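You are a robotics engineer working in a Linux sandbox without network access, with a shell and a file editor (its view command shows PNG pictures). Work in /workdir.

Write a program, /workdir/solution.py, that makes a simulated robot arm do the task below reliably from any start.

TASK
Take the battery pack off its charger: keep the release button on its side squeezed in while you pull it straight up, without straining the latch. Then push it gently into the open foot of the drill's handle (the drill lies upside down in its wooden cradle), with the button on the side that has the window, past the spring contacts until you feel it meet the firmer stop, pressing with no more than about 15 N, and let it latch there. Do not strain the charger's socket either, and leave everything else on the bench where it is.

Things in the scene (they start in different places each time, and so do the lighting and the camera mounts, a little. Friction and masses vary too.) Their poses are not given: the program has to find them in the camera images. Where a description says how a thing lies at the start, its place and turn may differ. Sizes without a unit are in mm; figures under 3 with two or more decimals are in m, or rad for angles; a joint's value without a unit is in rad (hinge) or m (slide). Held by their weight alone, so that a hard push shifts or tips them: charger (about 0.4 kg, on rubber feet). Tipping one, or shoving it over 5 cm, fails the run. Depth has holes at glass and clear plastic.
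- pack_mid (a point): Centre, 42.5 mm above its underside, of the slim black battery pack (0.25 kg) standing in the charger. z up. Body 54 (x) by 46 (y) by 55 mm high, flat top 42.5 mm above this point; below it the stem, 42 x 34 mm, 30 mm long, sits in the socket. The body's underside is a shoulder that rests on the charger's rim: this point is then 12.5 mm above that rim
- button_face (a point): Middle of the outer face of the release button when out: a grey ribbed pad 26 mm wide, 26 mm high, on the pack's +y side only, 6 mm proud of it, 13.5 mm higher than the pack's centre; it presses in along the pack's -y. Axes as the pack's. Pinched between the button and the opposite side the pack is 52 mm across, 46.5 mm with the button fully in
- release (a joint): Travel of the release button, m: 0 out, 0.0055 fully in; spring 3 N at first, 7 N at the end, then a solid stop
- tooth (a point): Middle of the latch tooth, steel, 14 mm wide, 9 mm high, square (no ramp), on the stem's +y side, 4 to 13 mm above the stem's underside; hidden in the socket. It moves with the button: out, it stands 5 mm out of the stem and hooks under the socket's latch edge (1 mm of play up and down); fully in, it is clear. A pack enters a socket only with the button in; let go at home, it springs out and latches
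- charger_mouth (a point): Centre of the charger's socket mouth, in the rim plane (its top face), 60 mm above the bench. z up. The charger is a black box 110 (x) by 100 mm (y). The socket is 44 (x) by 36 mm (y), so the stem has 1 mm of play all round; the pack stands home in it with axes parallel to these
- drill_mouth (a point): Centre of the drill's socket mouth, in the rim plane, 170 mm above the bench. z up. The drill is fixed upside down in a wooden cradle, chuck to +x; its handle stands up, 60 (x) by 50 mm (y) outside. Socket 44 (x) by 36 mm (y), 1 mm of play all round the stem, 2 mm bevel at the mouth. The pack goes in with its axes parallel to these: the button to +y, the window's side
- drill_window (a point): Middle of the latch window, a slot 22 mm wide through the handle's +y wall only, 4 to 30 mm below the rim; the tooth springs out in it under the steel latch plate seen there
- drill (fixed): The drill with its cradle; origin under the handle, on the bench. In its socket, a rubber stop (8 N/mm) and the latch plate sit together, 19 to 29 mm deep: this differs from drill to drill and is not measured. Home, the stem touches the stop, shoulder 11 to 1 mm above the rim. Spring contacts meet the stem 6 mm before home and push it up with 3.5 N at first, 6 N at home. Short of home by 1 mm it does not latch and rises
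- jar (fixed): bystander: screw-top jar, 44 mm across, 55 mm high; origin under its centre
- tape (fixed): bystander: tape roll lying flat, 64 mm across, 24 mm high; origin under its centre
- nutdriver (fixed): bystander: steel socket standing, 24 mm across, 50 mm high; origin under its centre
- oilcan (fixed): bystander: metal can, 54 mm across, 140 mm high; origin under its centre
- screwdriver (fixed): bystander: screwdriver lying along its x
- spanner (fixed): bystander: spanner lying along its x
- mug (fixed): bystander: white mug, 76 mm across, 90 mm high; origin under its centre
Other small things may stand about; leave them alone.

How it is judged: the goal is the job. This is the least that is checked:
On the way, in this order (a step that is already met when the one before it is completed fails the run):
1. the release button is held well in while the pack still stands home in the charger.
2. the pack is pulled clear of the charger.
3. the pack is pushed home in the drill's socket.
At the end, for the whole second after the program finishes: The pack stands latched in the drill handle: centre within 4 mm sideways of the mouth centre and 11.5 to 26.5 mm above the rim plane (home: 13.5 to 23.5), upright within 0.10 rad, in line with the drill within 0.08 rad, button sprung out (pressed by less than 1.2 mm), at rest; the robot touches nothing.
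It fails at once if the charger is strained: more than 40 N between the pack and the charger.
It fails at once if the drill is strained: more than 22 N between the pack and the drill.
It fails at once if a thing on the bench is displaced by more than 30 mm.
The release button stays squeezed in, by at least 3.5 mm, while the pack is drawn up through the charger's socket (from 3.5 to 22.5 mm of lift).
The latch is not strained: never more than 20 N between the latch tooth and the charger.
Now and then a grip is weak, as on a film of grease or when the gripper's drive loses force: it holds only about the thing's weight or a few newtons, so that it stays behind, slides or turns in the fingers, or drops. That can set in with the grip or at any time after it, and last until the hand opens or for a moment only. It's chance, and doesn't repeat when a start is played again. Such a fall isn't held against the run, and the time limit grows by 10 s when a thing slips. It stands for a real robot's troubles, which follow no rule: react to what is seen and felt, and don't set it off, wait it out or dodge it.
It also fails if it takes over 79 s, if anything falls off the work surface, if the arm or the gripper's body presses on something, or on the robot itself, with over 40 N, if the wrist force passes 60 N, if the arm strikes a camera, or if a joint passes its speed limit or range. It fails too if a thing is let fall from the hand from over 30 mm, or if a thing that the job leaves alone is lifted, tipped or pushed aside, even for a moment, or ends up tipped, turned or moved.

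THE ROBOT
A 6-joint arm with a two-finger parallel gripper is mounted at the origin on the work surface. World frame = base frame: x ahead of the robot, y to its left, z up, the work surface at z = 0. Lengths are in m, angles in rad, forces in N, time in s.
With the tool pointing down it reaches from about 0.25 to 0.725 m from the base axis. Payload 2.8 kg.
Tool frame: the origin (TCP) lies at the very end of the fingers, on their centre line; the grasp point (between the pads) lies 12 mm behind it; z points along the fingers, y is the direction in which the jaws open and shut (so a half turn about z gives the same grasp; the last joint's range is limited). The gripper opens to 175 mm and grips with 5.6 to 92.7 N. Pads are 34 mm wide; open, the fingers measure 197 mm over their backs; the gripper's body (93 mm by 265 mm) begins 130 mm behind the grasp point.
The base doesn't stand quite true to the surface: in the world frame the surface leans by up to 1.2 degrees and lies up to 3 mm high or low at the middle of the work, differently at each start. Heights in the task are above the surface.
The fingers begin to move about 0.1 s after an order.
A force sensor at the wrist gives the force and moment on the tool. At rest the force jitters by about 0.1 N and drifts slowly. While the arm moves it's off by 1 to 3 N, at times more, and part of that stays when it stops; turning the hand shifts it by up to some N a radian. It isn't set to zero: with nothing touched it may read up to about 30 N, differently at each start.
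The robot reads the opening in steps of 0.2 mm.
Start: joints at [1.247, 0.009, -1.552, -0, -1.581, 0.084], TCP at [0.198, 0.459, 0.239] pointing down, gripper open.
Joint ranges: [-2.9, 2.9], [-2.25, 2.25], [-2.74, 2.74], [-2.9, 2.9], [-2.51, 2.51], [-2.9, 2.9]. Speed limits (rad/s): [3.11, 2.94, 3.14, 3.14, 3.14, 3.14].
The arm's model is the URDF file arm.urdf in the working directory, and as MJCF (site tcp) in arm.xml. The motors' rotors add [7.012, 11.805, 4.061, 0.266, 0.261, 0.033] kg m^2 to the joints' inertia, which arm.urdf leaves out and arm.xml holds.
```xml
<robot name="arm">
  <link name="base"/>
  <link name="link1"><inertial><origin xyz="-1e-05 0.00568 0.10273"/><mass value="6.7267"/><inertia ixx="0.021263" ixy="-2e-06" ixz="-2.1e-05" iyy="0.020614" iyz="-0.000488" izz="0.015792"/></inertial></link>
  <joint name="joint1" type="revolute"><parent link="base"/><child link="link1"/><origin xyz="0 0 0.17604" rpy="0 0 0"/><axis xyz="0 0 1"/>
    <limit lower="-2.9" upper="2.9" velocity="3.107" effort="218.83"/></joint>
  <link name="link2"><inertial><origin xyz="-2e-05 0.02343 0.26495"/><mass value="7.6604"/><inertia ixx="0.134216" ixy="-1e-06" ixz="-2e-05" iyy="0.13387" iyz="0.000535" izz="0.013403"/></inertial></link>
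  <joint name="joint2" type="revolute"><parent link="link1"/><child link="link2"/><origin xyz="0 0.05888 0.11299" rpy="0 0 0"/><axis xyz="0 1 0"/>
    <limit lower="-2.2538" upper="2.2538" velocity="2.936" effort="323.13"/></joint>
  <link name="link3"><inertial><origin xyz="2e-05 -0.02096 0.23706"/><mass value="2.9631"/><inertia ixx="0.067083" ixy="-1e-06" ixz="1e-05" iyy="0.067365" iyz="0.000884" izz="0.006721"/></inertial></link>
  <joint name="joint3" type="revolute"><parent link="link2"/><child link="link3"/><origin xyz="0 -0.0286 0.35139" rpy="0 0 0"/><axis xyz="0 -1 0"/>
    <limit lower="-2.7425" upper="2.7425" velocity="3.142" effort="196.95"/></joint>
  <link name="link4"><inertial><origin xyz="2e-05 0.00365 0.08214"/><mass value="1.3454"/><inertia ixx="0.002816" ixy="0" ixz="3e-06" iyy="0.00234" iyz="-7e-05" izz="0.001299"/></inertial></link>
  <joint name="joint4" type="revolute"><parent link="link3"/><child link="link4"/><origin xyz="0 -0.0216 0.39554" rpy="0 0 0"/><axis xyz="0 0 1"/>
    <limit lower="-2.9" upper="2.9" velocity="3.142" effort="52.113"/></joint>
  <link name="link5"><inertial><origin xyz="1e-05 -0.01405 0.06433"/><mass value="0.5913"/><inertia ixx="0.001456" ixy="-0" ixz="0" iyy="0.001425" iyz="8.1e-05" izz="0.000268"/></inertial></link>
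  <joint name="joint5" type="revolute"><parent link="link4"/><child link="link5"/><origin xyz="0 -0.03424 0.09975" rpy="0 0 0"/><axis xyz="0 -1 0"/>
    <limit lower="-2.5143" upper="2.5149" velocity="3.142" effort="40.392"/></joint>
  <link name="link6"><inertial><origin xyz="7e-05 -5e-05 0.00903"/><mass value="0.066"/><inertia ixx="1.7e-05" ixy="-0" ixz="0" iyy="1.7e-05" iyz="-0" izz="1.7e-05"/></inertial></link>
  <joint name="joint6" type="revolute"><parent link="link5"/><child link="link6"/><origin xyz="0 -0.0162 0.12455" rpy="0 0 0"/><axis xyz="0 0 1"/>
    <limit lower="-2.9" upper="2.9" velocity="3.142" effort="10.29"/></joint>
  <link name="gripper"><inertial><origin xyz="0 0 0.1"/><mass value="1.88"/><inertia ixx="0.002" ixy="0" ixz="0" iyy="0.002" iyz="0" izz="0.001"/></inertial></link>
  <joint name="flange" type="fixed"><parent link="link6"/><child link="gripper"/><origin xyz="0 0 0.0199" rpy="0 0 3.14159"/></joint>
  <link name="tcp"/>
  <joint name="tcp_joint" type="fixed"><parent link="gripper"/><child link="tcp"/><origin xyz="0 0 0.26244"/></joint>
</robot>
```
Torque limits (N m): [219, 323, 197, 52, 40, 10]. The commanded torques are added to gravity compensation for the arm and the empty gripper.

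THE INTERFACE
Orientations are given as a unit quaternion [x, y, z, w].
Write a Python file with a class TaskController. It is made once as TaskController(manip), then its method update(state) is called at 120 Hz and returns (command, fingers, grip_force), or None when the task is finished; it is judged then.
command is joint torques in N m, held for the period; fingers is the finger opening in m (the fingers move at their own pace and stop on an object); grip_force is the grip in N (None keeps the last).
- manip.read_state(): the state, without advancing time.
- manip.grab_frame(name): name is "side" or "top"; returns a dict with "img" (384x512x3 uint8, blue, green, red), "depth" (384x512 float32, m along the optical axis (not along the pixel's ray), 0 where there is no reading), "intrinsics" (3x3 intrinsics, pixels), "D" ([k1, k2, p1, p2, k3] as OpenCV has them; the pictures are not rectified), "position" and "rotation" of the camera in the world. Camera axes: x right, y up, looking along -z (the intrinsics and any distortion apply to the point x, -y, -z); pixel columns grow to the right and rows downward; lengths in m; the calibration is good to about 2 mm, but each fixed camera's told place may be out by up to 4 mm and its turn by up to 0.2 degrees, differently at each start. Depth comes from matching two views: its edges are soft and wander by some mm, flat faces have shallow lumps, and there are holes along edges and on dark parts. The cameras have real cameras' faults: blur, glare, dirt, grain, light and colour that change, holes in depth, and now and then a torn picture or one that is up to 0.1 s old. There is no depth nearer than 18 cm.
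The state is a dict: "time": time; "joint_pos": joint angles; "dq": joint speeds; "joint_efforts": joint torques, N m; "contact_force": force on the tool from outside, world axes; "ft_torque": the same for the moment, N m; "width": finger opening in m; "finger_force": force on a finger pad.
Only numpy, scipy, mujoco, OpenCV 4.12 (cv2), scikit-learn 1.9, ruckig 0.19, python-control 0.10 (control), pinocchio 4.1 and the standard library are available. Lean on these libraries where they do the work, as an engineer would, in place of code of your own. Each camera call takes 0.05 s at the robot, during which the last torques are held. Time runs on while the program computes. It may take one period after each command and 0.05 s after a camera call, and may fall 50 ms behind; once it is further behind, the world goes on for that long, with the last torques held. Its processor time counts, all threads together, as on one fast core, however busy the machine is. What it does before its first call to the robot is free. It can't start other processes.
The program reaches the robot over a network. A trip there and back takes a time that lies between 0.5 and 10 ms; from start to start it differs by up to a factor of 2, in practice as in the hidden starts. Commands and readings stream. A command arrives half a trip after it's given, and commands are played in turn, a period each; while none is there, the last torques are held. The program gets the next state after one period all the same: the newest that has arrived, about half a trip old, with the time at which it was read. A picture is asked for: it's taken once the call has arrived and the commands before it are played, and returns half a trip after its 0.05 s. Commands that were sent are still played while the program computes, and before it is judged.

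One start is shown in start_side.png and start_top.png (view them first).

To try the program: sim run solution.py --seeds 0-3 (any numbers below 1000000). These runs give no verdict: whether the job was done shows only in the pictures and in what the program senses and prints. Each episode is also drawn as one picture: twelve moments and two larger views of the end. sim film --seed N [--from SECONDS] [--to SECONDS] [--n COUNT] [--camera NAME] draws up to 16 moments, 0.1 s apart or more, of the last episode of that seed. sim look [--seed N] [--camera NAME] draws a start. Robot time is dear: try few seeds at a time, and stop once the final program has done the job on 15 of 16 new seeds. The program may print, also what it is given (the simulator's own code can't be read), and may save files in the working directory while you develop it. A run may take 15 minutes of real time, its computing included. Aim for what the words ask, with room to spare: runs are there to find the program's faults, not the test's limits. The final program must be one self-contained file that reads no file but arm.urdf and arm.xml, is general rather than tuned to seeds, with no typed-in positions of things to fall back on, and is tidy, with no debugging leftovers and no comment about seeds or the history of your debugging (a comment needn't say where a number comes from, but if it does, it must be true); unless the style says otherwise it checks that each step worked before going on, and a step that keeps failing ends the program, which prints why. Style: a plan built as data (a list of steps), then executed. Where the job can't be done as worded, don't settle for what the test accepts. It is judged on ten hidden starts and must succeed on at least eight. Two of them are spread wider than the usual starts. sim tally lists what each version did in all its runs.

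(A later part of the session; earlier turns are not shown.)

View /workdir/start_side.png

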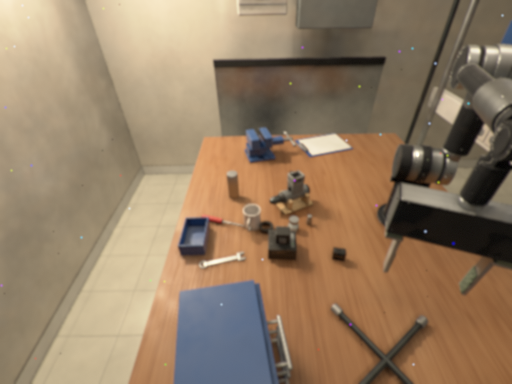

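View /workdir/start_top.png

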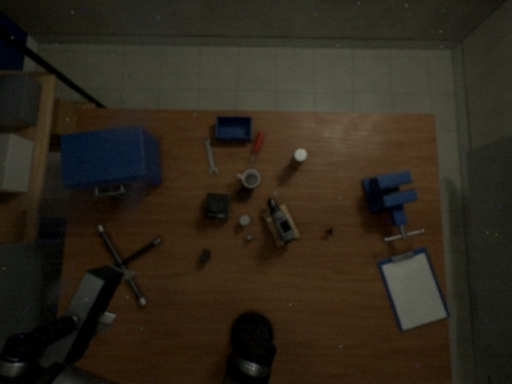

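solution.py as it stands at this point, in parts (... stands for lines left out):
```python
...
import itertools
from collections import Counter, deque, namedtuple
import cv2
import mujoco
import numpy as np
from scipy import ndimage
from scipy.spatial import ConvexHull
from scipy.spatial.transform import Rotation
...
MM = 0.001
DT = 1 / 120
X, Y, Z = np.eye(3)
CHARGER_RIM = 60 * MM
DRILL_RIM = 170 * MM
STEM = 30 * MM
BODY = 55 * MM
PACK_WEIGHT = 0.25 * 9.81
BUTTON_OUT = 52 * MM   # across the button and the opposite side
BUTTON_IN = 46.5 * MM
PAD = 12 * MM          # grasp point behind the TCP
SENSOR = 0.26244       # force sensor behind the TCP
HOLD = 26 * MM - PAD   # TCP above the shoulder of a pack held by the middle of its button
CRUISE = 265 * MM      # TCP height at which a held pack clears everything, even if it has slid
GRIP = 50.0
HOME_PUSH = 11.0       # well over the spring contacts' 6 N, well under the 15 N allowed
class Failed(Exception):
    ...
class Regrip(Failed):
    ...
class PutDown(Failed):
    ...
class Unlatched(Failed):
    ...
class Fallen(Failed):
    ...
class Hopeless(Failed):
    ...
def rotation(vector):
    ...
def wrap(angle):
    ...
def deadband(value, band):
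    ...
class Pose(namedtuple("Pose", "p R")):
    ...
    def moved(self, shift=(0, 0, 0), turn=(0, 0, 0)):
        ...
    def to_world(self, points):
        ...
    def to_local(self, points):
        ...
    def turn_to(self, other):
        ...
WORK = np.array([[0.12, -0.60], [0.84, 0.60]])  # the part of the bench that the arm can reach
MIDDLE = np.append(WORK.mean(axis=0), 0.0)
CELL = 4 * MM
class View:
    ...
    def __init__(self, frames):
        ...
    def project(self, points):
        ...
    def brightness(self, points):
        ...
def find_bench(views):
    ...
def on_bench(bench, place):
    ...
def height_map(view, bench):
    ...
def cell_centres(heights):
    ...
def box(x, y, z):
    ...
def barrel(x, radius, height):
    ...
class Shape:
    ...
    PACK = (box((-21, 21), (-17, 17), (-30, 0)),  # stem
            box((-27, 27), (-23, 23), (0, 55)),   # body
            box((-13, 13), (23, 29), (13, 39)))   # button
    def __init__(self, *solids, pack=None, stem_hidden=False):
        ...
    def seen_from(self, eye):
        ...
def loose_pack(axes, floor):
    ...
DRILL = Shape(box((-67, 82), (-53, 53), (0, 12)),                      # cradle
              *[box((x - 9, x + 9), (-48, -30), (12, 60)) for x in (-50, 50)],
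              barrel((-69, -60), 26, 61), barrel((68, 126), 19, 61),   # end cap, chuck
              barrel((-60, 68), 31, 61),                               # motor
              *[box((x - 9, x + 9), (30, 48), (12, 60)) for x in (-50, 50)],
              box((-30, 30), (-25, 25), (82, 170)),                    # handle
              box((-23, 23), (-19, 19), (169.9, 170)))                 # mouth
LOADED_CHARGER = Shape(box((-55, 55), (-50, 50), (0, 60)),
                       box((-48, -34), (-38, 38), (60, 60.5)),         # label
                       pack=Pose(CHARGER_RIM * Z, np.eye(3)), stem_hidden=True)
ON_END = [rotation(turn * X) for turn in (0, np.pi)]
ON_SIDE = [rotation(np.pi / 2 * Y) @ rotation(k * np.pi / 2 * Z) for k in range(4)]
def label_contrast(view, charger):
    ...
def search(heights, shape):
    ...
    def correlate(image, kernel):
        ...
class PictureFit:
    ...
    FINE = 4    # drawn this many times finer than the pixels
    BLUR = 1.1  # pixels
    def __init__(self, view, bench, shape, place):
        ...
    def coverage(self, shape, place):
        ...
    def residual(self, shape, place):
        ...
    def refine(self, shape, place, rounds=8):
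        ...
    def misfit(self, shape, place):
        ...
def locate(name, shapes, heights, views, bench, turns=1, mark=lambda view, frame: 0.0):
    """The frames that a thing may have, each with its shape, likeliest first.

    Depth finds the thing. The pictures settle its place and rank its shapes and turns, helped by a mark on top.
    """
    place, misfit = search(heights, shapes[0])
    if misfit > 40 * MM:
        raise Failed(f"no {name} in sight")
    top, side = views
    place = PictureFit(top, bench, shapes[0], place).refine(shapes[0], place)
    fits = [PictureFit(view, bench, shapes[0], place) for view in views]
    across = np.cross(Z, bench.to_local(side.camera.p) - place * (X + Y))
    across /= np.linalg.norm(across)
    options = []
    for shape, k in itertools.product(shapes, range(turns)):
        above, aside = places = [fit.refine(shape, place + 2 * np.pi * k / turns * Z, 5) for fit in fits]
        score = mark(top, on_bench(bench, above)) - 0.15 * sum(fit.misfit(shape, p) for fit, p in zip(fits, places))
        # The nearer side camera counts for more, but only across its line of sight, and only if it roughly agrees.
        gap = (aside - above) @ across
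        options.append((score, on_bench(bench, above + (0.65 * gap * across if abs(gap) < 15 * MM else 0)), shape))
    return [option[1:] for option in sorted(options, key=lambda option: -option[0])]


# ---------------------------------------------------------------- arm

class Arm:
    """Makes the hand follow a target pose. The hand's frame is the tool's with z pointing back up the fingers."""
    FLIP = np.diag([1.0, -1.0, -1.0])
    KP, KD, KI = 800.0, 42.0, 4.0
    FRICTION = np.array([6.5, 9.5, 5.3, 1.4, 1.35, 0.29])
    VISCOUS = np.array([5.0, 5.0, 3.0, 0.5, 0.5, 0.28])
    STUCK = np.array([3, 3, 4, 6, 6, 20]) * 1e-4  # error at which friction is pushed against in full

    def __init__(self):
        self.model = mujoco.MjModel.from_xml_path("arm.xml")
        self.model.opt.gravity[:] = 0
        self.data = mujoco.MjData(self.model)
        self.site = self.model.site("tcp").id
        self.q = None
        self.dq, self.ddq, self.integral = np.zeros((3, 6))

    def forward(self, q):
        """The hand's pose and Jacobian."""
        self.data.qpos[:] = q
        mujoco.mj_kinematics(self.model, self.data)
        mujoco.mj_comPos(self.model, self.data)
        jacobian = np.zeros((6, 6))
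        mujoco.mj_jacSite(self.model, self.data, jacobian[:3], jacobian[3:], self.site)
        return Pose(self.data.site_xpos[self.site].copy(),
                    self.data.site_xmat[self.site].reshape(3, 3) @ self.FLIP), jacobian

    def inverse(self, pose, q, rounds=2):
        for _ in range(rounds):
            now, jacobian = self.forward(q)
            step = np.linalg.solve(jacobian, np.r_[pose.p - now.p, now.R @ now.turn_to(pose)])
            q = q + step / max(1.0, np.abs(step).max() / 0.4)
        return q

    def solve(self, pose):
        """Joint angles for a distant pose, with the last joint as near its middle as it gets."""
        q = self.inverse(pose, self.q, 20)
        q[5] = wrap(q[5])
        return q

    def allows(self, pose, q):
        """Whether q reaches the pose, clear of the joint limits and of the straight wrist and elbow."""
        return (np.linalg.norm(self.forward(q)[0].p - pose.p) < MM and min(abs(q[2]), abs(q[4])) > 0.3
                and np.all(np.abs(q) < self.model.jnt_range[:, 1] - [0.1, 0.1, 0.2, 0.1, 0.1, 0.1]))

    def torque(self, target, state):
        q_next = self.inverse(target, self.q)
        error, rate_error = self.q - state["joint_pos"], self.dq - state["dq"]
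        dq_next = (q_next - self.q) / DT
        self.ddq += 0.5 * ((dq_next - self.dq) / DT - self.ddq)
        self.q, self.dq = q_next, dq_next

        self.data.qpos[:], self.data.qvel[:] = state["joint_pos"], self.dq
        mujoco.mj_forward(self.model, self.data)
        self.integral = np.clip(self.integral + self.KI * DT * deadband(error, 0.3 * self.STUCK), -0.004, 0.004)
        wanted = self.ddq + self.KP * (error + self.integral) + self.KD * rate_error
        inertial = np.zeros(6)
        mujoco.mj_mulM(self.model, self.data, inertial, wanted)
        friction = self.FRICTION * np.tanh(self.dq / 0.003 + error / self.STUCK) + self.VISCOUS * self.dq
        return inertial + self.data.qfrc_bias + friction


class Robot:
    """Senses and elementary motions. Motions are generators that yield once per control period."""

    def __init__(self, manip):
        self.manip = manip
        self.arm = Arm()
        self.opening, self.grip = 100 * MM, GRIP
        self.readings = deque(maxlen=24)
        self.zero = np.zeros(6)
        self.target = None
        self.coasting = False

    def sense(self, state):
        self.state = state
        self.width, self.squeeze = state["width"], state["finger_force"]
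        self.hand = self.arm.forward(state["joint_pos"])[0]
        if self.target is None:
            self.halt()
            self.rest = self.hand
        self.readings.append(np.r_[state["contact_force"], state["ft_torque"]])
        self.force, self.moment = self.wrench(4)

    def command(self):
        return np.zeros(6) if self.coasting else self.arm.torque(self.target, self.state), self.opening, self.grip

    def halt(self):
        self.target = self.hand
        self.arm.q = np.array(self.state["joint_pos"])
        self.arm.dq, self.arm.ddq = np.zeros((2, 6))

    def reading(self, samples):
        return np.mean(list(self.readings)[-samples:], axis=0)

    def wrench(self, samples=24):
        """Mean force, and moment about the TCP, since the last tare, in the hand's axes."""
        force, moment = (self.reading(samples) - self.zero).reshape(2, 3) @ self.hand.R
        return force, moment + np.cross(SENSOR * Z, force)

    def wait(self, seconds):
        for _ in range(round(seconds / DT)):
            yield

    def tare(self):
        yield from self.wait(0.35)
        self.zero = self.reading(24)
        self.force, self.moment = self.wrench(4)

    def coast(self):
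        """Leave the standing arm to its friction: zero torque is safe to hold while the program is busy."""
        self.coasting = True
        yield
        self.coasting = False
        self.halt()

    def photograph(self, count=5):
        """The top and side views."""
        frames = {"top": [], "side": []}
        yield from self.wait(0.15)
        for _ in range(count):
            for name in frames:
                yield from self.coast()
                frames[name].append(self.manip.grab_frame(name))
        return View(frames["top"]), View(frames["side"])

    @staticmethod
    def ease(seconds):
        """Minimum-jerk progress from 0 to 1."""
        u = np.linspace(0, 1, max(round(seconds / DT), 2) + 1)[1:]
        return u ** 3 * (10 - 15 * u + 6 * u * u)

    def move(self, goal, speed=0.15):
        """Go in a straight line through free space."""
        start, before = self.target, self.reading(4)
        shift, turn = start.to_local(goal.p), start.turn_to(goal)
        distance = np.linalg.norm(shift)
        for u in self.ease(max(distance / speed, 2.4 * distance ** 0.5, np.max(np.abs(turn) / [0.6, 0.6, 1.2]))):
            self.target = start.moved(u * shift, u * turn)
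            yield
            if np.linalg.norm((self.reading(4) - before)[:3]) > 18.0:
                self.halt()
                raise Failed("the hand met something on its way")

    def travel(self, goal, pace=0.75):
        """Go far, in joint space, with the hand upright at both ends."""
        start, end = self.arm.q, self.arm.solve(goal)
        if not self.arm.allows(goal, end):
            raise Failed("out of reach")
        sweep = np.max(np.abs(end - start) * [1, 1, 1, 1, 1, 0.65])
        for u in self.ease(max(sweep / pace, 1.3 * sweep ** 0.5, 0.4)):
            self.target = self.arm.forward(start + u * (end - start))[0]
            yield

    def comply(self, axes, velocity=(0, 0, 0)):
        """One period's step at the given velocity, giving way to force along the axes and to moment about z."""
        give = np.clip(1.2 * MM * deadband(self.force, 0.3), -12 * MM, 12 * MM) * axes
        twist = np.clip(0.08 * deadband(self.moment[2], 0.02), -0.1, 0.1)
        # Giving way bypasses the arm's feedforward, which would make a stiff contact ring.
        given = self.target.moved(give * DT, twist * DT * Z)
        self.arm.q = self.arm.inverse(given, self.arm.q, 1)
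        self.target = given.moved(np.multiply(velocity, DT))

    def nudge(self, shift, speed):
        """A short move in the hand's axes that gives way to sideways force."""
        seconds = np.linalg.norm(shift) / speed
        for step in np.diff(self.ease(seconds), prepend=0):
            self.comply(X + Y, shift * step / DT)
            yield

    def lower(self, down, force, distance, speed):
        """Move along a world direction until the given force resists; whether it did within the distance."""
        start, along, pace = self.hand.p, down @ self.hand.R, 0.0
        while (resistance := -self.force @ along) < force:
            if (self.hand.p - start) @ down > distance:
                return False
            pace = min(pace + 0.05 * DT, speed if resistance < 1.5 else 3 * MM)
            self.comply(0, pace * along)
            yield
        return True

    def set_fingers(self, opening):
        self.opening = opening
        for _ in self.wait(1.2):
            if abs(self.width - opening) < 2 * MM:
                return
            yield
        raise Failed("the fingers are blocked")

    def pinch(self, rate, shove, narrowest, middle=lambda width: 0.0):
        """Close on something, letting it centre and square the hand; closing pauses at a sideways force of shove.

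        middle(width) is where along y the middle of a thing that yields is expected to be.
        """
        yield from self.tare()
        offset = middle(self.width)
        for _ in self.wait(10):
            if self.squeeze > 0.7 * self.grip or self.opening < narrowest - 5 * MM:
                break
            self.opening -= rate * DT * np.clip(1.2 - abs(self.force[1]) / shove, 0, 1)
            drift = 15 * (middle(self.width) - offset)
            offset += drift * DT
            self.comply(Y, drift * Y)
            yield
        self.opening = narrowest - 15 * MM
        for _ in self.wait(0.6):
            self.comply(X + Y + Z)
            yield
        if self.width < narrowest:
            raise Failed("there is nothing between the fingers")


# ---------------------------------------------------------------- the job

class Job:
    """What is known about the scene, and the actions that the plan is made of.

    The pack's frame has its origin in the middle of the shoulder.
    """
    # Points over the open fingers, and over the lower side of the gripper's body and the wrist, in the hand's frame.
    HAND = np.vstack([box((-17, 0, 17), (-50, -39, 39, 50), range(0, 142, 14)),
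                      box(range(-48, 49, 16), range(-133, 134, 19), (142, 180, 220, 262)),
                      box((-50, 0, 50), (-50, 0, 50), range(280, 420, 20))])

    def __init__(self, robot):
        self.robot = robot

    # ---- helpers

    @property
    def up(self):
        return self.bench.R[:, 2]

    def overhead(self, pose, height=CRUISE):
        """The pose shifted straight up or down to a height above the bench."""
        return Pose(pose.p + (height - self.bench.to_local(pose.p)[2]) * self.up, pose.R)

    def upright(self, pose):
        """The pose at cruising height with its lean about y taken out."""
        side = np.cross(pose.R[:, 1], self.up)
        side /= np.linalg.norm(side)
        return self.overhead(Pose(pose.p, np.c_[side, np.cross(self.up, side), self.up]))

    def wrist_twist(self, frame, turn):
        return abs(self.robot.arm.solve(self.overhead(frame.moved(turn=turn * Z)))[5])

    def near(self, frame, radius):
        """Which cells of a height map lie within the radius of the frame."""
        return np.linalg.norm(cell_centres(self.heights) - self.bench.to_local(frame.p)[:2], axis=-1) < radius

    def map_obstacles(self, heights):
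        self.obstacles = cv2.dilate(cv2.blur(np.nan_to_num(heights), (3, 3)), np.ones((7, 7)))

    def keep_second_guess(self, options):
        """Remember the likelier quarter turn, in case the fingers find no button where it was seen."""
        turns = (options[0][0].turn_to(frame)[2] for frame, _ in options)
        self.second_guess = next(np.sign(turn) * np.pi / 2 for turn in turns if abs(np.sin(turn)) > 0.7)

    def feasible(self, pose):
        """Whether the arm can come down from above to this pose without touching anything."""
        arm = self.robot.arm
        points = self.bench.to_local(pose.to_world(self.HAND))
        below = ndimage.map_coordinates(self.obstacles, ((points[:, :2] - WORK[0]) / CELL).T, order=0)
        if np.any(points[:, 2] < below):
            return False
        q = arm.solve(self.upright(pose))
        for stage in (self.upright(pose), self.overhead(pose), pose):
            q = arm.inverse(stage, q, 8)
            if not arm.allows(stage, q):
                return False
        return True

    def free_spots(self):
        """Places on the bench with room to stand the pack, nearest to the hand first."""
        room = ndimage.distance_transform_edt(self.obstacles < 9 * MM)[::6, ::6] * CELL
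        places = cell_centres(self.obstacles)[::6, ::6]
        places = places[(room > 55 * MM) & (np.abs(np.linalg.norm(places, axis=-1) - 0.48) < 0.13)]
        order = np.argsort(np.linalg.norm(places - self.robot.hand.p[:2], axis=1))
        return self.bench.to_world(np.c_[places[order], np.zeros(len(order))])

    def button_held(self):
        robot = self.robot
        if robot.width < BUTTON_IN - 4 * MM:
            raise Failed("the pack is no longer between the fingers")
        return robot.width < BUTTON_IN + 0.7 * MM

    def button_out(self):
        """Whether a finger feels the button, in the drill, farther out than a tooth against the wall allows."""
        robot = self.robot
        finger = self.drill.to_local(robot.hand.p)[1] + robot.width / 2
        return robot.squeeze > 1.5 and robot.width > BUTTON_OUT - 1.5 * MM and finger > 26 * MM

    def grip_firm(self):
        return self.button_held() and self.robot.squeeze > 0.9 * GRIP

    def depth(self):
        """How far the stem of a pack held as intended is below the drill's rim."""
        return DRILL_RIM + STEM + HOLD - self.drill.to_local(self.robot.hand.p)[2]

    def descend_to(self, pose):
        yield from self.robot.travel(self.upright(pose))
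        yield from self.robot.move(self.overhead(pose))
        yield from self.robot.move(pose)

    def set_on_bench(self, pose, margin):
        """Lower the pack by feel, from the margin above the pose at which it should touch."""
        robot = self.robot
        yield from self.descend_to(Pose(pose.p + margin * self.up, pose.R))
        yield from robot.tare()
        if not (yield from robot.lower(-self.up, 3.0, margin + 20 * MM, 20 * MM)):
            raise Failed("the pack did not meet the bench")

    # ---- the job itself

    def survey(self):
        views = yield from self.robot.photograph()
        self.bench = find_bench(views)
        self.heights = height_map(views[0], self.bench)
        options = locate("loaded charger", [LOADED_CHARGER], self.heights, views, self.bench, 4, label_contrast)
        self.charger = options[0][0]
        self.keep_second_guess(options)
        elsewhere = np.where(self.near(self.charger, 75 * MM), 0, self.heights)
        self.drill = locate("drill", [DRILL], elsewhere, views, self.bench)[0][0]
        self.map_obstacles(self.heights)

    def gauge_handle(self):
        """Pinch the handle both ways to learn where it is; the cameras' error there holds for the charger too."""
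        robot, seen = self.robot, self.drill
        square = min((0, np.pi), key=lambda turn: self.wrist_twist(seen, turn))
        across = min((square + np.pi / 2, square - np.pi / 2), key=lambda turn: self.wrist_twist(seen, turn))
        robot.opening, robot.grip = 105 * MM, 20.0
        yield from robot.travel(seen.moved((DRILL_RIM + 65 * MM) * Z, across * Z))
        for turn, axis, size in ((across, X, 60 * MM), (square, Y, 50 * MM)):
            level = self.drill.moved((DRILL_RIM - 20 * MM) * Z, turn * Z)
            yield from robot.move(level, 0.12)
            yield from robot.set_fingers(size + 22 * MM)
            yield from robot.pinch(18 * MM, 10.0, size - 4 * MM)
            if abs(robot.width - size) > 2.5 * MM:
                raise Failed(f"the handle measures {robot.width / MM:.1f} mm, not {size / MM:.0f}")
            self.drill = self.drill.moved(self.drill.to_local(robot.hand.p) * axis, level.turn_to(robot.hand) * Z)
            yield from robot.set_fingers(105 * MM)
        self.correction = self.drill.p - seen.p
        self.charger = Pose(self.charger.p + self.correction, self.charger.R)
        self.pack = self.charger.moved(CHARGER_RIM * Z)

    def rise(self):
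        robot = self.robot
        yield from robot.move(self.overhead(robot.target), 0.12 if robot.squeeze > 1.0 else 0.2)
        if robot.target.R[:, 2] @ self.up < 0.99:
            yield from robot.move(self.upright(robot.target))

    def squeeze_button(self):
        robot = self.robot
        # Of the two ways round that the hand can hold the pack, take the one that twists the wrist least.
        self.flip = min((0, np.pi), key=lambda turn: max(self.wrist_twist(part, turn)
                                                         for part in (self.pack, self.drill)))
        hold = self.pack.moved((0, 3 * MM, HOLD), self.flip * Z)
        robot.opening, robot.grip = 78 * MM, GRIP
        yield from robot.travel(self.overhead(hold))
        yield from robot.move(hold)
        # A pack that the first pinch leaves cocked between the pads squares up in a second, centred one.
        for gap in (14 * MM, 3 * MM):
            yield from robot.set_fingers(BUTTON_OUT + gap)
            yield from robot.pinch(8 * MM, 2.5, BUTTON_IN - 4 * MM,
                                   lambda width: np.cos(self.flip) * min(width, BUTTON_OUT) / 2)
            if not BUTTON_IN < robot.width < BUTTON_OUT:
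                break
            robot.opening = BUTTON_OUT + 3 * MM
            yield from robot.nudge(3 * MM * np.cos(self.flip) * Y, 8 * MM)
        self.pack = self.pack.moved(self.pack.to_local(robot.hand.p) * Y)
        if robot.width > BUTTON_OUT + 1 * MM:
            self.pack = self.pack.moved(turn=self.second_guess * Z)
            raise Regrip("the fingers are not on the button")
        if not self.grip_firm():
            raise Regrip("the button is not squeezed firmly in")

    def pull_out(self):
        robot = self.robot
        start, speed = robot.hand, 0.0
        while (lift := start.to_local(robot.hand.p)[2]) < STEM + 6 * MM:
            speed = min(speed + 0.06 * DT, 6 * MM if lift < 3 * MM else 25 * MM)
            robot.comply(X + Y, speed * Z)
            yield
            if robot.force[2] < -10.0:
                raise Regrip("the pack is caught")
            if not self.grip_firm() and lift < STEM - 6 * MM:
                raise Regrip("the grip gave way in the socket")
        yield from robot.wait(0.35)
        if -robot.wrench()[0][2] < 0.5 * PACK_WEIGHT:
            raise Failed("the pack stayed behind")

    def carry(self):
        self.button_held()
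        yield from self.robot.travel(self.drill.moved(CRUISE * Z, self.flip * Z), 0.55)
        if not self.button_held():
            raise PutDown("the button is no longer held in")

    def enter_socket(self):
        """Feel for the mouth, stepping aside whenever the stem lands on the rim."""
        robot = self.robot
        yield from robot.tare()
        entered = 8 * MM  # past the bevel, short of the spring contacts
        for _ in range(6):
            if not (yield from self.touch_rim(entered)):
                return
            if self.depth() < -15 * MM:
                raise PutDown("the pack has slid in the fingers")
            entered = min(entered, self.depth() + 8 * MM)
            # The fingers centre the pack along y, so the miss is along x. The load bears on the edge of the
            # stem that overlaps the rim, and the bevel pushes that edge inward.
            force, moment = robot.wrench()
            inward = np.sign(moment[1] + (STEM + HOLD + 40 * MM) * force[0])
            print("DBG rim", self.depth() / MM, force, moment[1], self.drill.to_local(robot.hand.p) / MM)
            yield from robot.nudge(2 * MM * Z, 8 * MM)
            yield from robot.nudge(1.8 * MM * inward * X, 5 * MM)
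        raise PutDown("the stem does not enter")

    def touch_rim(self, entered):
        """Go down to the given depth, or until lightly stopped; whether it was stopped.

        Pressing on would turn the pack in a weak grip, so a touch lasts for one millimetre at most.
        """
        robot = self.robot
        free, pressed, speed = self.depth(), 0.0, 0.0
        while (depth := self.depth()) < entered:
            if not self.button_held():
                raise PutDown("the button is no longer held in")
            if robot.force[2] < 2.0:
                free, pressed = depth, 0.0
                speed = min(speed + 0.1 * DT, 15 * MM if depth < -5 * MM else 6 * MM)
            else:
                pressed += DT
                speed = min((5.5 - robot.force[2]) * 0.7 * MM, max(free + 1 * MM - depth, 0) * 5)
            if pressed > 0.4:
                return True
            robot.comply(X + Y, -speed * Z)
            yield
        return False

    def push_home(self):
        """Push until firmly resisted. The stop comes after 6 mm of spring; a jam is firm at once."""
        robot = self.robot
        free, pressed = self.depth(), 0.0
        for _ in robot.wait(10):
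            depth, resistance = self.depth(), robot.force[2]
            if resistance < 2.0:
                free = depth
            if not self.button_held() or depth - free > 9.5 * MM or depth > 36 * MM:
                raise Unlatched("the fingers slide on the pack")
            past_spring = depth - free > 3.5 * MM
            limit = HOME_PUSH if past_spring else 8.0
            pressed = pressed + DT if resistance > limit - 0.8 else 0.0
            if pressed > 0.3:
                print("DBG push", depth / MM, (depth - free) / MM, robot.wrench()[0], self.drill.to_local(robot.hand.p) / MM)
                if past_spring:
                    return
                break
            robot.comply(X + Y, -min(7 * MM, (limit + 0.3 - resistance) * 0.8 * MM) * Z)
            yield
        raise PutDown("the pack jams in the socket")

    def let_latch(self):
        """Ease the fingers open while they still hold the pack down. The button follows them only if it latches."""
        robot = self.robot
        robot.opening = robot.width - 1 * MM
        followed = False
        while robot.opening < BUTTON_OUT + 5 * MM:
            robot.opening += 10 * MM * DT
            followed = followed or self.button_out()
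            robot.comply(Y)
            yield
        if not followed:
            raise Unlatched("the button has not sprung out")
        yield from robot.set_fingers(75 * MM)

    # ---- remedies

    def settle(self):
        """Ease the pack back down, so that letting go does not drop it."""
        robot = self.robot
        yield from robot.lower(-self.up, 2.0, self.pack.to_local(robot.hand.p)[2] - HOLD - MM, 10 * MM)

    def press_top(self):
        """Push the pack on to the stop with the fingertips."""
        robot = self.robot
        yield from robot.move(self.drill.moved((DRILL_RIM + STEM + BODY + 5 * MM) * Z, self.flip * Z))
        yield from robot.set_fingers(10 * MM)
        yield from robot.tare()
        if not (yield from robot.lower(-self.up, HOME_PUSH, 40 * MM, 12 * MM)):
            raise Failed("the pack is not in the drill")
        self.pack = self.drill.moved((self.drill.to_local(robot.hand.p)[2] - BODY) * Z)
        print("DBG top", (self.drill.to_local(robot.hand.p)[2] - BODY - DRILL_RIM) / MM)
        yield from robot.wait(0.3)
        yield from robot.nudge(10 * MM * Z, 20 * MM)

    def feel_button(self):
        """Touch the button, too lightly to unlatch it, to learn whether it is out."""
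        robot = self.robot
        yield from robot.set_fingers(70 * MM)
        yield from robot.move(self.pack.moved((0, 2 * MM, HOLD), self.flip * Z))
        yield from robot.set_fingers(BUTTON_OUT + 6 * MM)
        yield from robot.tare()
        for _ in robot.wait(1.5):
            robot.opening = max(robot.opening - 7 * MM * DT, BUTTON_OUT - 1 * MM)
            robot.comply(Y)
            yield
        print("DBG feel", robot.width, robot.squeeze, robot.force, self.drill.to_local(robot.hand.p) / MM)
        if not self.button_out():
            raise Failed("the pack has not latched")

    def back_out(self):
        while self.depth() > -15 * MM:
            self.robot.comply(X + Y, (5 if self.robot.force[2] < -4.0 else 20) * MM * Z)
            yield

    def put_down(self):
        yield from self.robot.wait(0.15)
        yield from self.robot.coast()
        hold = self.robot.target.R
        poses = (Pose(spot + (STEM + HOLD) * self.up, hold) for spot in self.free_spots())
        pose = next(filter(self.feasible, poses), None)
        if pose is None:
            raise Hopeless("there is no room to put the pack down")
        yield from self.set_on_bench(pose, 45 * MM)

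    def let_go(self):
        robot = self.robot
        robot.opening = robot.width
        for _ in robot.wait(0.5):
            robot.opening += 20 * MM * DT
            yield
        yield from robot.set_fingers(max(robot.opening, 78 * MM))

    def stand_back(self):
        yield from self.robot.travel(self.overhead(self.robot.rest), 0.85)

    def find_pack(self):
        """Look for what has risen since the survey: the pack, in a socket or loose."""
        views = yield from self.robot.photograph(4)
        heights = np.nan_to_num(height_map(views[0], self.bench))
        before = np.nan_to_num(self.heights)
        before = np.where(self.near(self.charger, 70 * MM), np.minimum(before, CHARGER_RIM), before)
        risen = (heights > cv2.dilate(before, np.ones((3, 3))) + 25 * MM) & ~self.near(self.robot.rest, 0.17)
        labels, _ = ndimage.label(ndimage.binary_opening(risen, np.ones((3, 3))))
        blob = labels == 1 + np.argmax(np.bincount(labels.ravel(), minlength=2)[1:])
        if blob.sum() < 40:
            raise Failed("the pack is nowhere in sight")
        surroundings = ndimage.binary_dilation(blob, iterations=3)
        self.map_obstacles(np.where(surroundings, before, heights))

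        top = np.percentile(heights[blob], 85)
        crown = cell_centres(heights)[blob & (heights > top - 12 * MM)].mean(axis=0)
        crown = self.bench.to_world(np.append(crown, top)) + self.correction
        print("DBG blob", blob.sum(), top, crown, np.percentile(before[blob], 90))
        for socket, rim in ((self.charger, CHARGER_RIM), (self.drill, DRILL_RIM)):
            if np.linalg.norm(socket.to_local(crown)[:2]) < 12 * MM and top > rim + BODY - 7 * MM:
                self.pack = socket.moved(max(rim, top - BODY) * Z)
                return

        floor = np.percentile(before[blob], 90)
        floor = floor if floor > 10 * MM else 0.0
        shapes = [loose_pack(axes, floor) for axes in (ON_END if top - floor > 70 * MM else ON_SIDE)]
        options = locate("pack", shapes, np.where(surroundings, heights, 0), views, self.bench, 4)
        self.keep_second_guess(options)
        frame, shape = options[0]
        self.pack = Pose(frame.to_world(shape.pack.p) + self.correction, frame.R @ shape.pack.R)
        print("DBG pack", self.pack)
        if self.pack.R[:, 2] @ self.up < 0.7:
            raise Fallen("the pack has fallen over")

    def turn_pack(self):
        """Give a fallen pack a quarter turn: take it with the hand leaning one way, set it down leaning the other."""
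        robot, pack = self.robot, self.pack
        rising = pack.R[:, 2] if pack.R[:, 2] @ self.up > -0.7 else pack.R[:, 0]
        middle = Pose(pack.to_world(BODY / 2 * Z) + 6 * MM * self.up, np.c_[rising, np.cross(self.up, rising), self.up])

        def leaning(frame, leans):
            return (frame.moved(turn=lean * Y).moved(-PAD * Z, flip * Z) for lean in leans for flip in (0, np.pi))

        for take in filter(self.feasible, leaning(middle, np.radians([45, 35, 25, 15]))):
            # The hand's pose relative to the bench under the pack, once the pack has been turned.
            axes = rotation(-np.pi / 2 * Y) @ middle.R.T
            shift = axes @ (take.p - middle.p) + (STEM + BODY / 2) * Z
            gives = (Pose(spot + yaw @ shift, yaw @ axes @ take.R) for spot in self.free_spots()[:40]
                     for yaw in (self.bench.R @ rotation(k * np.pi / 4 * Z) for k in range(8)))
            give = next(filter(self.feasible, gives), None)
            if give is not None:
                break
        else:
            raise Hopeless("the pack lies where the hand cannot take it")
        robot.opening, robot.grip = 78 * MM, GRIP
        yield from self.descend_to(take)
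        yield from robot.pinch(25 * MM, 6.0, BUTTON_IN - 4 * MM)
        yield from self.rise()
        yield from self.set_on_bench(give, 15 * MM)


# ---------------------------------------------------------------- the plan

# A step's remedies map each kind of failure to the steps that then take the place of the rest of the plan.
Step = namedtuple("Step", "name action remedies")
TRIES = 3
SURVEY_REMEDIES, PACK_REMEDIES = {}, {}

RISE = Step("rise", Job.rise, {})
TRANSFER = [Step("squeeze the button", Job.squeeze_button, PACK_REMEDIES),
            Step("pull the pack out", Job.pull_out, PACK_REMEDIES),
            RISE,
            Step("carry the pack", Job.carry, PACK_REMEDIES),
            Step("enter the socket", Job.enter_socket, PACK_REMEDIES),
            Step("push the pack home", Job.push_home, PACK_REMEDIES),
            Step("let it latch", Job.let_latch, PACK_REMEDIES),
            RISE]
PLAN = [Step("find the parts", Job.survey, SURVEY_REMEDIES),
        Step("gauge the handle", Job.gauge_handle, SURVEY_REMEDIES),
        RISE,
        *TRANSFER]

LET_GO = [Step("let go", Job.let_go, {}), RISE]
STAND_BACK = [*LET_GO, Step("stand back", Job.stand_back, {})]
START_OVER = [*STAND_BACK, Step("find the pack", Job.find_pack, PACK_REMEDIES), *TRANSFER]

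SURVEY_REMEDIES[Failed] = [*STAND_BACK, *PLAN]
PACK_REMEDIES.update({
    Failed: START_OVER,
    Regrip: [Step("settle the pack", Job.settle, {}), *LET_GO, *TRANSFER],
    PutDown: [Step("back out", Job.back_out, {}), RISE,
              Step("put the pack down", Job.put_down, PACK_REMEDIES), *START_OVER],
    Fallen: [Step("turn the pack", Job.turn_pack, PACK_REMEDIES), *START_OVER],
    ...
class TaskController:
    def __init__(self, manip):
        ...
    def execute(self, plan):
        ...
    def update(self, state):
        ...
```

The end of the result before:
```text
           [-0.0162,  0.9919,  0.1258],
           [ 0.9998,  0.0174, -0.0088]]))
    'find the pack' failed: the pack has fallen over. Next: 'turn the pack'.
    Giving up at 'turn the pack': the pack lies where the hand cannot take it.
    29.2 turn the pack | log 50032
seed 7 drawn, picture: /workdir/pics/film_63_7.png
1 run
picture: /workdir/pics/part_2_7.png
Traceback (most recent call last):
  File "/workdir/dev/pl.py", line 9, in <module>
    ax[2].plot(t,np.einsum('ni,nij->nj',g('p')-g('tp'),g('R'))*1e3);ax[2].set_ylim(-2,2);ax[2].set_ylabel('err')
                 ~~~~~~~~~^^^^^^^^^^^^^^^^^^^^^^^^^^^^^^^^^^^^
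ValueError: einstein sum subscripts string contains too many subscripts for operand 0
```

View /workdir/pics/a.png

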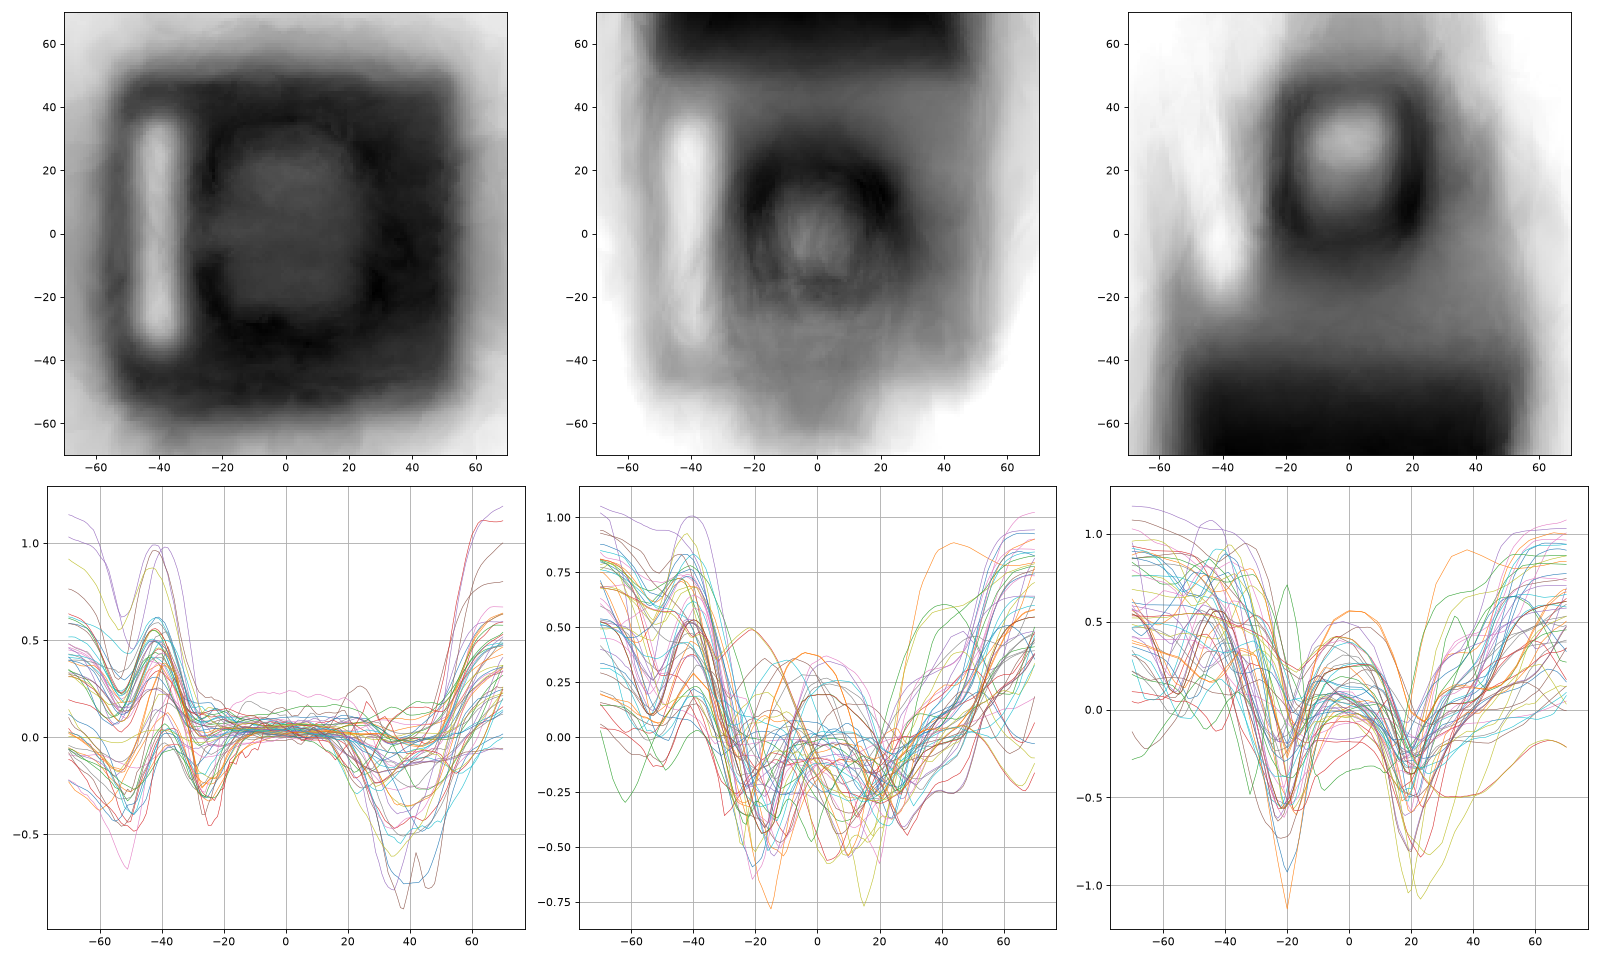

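```bash
cd /workdir; cat > dev/tp.py <<'E'
import sys,pickle,glob,time; sys.path.insert(0,'.')
from solution import *
import matplotlib; matplotlib.use('Agg'); import matplotlib.pyplot as plt
np.set_printoptions(precision=3,suppress=True,linewidth=170)
def load(key):
    fr,L=pickle.load(open('data/run_%s.pkl'%key,'rb'))
    class M:
        def grab_frame(s,n): return fr.pop(0)
    r=Robot(M());r.sense(L[0]);j=Job(r)
    for _ in j.survey():pass
    j.correction=np.zeros(3)
    try:
        for _ in j.find_pack():pass
    except Failed as e: print(e)
    return j
if __name__=='__main__':
    j=load(sys.argv[1]);pack=j.pack;arm=j.robot.arm
    rising=pack.R[:,2];middle=Pose(pack.to_world(BODY/2*Z)+6*MM*j.up,np.c_[rising,np.cross(j.up,rising),j.up])
    for lean in(45,35,25,15):
        for flip in(0,np.pi):
            pose=middle.moved(turn=np.radians(lean)*Y).moved(-PAD*Z,flip*Z)
            P=j.bench.to_local(pose.to_world(j.HAND));below=ndimage.map_coordinates(j.obstacles,((P[:,:2]-WORK[0])/CELL).T,order=0)
            k=np.argmin(P[:,2]-below);q=arm.solve(j.upright(pose))
            print(lean,flip,j.feasible(pose),P[k],below[k],q,arm.inverse(pose,q,20))
    plt.imshow(j.obstacles,vmax=.03,origin='lower',extent=(-.6,.6,.12,.84));plt.plot(pack.p[1],pack.p[0],'r+');plt.savefig('pics/a.png')
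E
python dev/tp.py 50032
```

View /workdir/pics/film_63_7.png

```text
DBG blob 234 0.05429287 [0.306 0.119 0.054] 0.0038014608
DBG pack Pose(p=array([0.318, 0.115, 0.027]), R=array([[-0.011,  0.126, -0.992],
       [-0.016,  0.992,  0.126],
       [ 1.   ,  0.017, -0.009]]))
the pack has fallen over
45 0 False [0.292 0.158 0.012] 0.0037127892 [ 0.485 -0.54  -1.945  0.009 -1.719 -2.529] [ 1.686 -1.485 -3.146 -0.774 -1.665 -1.324]
45 3.141592653589793 False [0.292 0.158 0.012] 0.0037127892 [ 0.485 -0.54  -1.945  0.009 -1.719  0.612] [ 1.686 -1.485 -3.146 -0.774 -1.665  1.817]
35 0 False [0.29  0.169 0.013] 0.0037127892 [ 0.488 -0.544 -1.948  0.009 -1.721 -2.526] [ 1.367 -1.384 -3.014 -0.62  -1.463 -1.59 ]
35 3.141592653589793 False [0.29  0.169 0.013] 0.0037127892 [ 0.488 -0.544 -1.948  0.009 -1.721  0.615] [ 1.367 -1.384 -3.014 -0.62  -1.463  1.552]
25 0 False [0.287 0.169 0.015] 0.0037127892 [ 0.491 -0.549 -1.951  0.009 -1.723 -2.523] [ 1.042 -1.125 -2.841 -0.423 -1.253 -1.871]
25 3.141592653589793 False [0.287 0.169 0.015] 0.0037127892 [ 0.491 -0.549 -1.951  0.009 -1.723  0.619] [ 1.042 -1.125 -2.841 -0.423 -1.253  1.271]
15 0 False [0.283 0.159 0.017] 0.0032614674 [ 0.495 -0.554 -1.954  0.009 -1.725 -2.519] [ 0.776 -0.852 -2.663 -0.22  -1.156 -2.166]
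15 3.141592653589793 False [0.283 0.159 0.017] 0.0032614674 [ 0.495 -0.554 -1.954  0.009 -1.725  0.622] [ 0.776 -0.852 -2.663 -0.22  -1.156  0.975]
```

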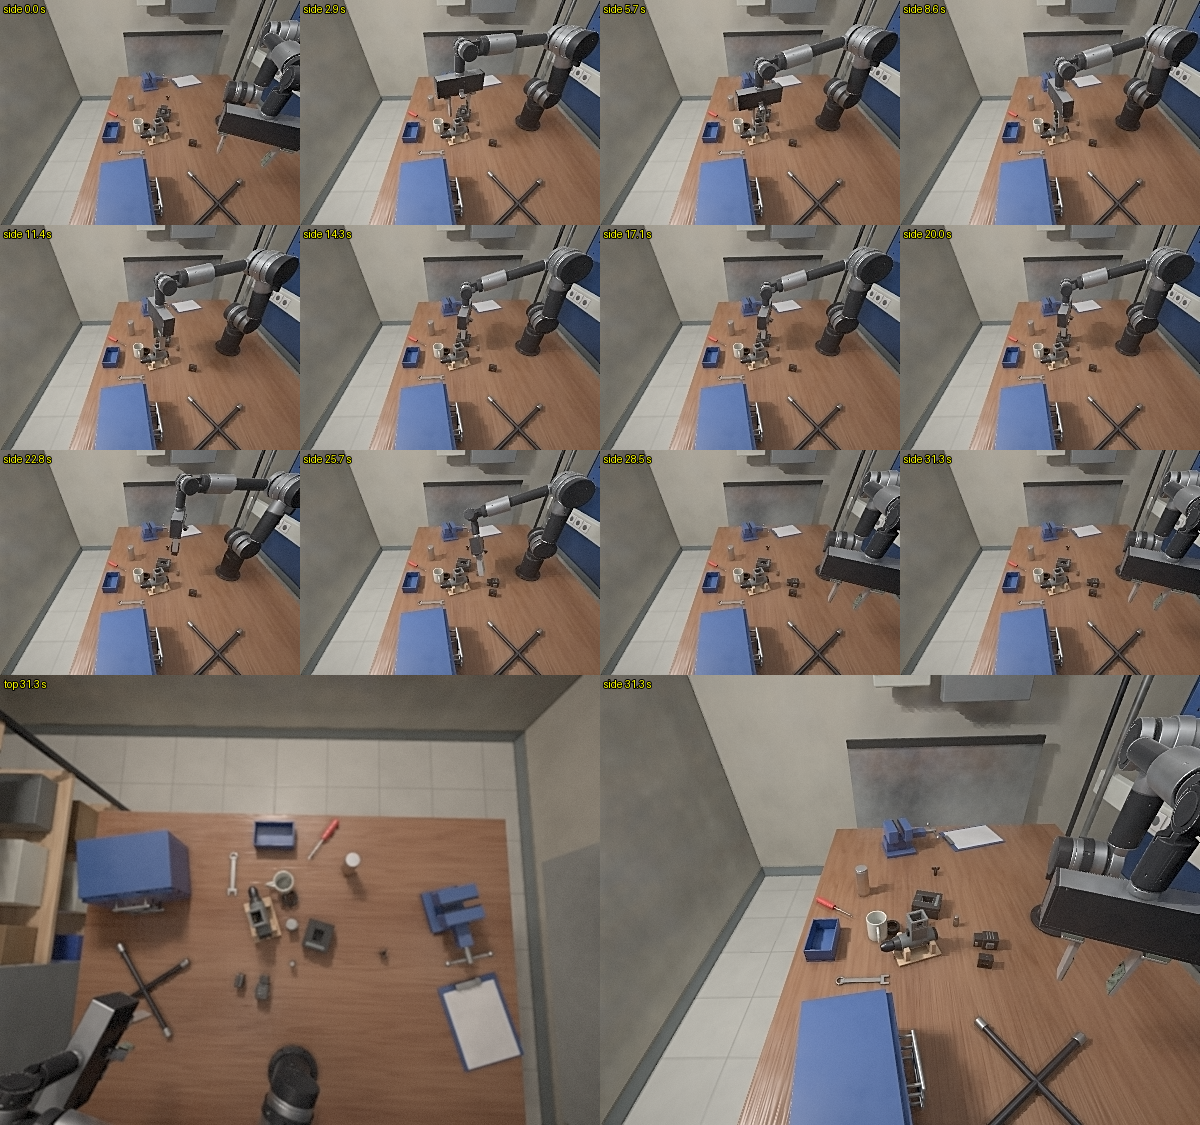

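```bash
cd /workdir; python - <<'E'
s=open('solution.py').read()
def rep(a,b):
    global s
    assert s.count(a)==1,(a,s.count(a))
    s=s.replace(a,b)
a=s.index("    def turn_pack"); b=s.index("# ---------------------------------------------------------------- the plan")
s=s[:a]+'''    def fetch_fallen_pack(self):
        """Move a fallen pack to a place with room to turn it."""
        robot, pack = self.robot, self.pack
        rising = pack.R[:, 2] if pack.R[:, 2] @ self.up > -0.7 else pack.R[:, 0]
        middle = Pose(pack.to_world(BODY / 2 * Z) + 5 * MM * self.up,
                      np.c_[rising, np.cross(self.up, rising), self.up])
        yards = (Pose(spot + 31 * MM * self.up, self.bench.R @ rotation((np.arctan2(spot[1], spot[0]) + turn) * Z))
                 for spot in self.free_spots() for turn in np.radians([90, -90, 135, -135]))
        flips = [flip for flip in (0, np.pi) if self.feasible(middle.moved(-PAD * Z, flip * Z))]
        for self.yard, self.flip in itertools.product(yards, flips):
            if all(self.feasible(self.leaning(lean)) for lean in (np.pi / 4, 0, -np.pi / 4)):
                break
        else:
            raise Hopeless("there is no room to take the pack and turn it")
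        robot.opening, robot.grip = 78 * MM, GRIP
        yield from self.descend_to(middle.moved(-PAD * Z, self.flip * Z))
        yield from robot.pinch(30 * MM, 6.0, BUTTON_IN - 4 * MM)
        yield from self.rise()
        yield from self.descend_to(self.leaning(0, 10 * MM))
        yield from self.touch_down(25 * MM)

    def turn_pack(self):
        """Give the pack a quarter turn: take it with the hand leaning one way, set it down leaning the other."""
        robot = self.robot
        robot.opening = 66 * MM
        yield from robot.move(self.leaning(np.pi / 4))
        yield from robot.pinch(30 * MM, 6.0, BUTTON_IN - 4 * MM)
        yield from robot.move(self.leaning(np.pi / 4, 42 * MM))
        yield from robot.move(self.leaning(-np.pi / 4, 42 * MM))
        yield from self.touch_down(55 * MM)
        self.left_as = [self.yard.R @ rotation(k * np.pi / 2 * Z) for k in range(4)]


'''+s[b:]
a=s.index("    def set_on_bench"); b=s.index("    # ---- the job itself")
s=s[:a]+'''    def leaning(self, lean, lift=0.0):
        """The hand about the grasp point at the turning place, leaning toward the end of the pack that is to rise."""
        return self.yard.moved(lift * Z, lean * Y).moved(-PAD * Z, self.flip * Z)

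    def touch_down(self, within):
        yield from self.robot.tare()
        if not (yield from self.robot.lower(-self.up, 3.0, within, 18 * MM)):
            raise Failed("the pack did not meet the bench")

'''+s[b:]
rep('''        yield from self.set_on_bench(pose, 45 * MM)
''','''        yield from self.descend_to(pose.moved(40 * MM * Z))  # the pack may have slid this far down
        yield from self.touch_down(60 * MM)
        self.left_as = [hold @ rotation(self.flip * Z)]
''')
rep('''        self.robot = robot

''','''        self.robot = robot
        self.left_as = []  # the axes that the pack can have, if the hand has just stood it on the bench

''')
rep('''        views = yield from self.robot.photograph(4)
''','''        views = yield from self.robot.photograph(4)
        left_as, self.left_as = self.left_as, []
''')
rep('''            raise Fallen("the pack has fallen over")
''','''            raise Fallen("the pack has fallen over")
        if left_as:
            self.pack = Pose(self.pack.p, max(left_as, key=lambda axes: np.trace(axes.T @ self.pack.R)))
''')
rep('''        if robot.width > BUTTON_OUT + 1 * MM:
            self.pack = self.pack.moved(turn=self.second_guess * Z)
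''','''        if robot.width > BUTTON_OUT + 1 * MM:
            if self.second_guess is None:
                raise Failed("the fingers find no button either way")
            self.pack, self.second_guess = self.pack.moved(turn=self.second_guess * Z), None
''')
rep("room > 55 * MM","room > 62 * MM")
rep('''    Fallen: [Step("turn the pack", Job.turn_pack, PACK_REMEDIES), *START_OVER],''','''    Fallen: [Step("fetch the fallen pack", Job.fetch_fallen_pack, PACK_REMEDIES), Step("let go", Job.let_go, {}),
             Step("turn the pack", Job.turn_pack, PACK_REMEDIES), *START_OVER],''')
rep('''        for self.yard, self.flip in itertools.product(yards, flips):
''','''        for self.yard, self.flip in ((yard, flip) for yard in yards for flip in flips):
''')
open('solution.py','w').write(s)
E
cat > dev/tp2.py <<'E'
import sys,time;sys.path.insert(0,'dev')
from tp import *
for k in sys.argv[1:]:
    j=load(k);t=time.time()
    try: next(j.fetch_fallen_pack());print(j.yard.p,j.flip,j.bench.turn_to(j.yard),[j.robot.arm.inverse(j.leaning(l),j.robot.arm.solve(j.upright(j.leaning(0))),20) for l in(.78,0,-.78)])
    except Failed as e:print(e)
    print(time.time()-t)
E
python dev/tp2.py 50032 18766 63814; (cat solution.py dev/wrap.txt; echo "FAULT='open';STOP=78.5"; sed 's/\[.5,.3,0\]/[.2,.65,0]/' dev/fault.txt) > dev/f_open.py; sim run dev/f_open.py --seeds 7
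```

```text
DBG blob 234 0.05429287 [0.306 0.119 0.054] 0.0038014608
DBG pack Pose(p=array([0.318, 0.115, 0.027]), R=array([[-0.011,  0.126, -0.992],
       [-0.016,  0.992,  0.126],
       [ 1.   ,  0.017, -0.009]]))
the pack has fallen over
[0.338 0.097 0.031] 0 [0.    0.    1.853] [array([ 1.028,  0.177, -2.148, -0.551, -1.415, -0.561]), array([ 0.388, -0.323, -2.301,  0.012, -1.148, -1.47 ]), array([-0.328,  0.203, -2.021,  0.635, -1.461, -2.44 ])]
0.8830647468566895
DBG blob 252 0.06248476 [ 0.439 -0.063  0.063] 0.0064004585
DBG pack Pose(p=array([ 0.422, -0.037,  0.028]), R=array([[-0.012,  0.772,  0.636],
       [ 0.002,  0.636, -0.772],
       [-1.   , -0.008, -0.009]]))
the pack has fallen over
there is no room to take the pack and turn it
0.00954294204711914
DBG blob 312 0.07151141 [0.632 0.018 0.072] 0.016075127
DBG pack Pose(p=array([0.64 , 0.031, 0.04 ]), R=array([[ 0.859, -0.002, -0.513],
       [-0.513, -0.016, -0.859],
       [-0.007,  1.   , -0.014]]))
the pack has fallen over
there is no room to take the pack and turn it
0.01281881332397461
seed 7: ran (44.99 s, 1.29 s of it while the program computed)
  peaks (forces smoothed over 0.04 s; joint_speed as a share of its limit): {'wrist_N': 11.64, 'joint_speed': 0.71}
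  printed:
    0.0 find the parts | 0.8 gauge the handle | 11.1 rise | 11.9 squeeze the button | 'squeeze the button' failed: the button is not squeezed firmly in. Next: 'settle the pack'.
    18.8 let go | 19.5 rise | 20.6 squeeze the button | 26.3 pull the pack out | 28.6 rise | 29.9 carry the pack | 30.7 enter the socket | 36.6 push the pack home | DBG push 28.785742890787947 6.666333629959498 [ 0.4286  0.0413 11.2876] [ -0.5368   0.1925 185.2143]
    41.2 let it latch | 42.7 rise | The pack is latched in the drill.
    log 50032
seed 7 drawn, picture: /workdir/pics/film_64_7.png
1 run
```

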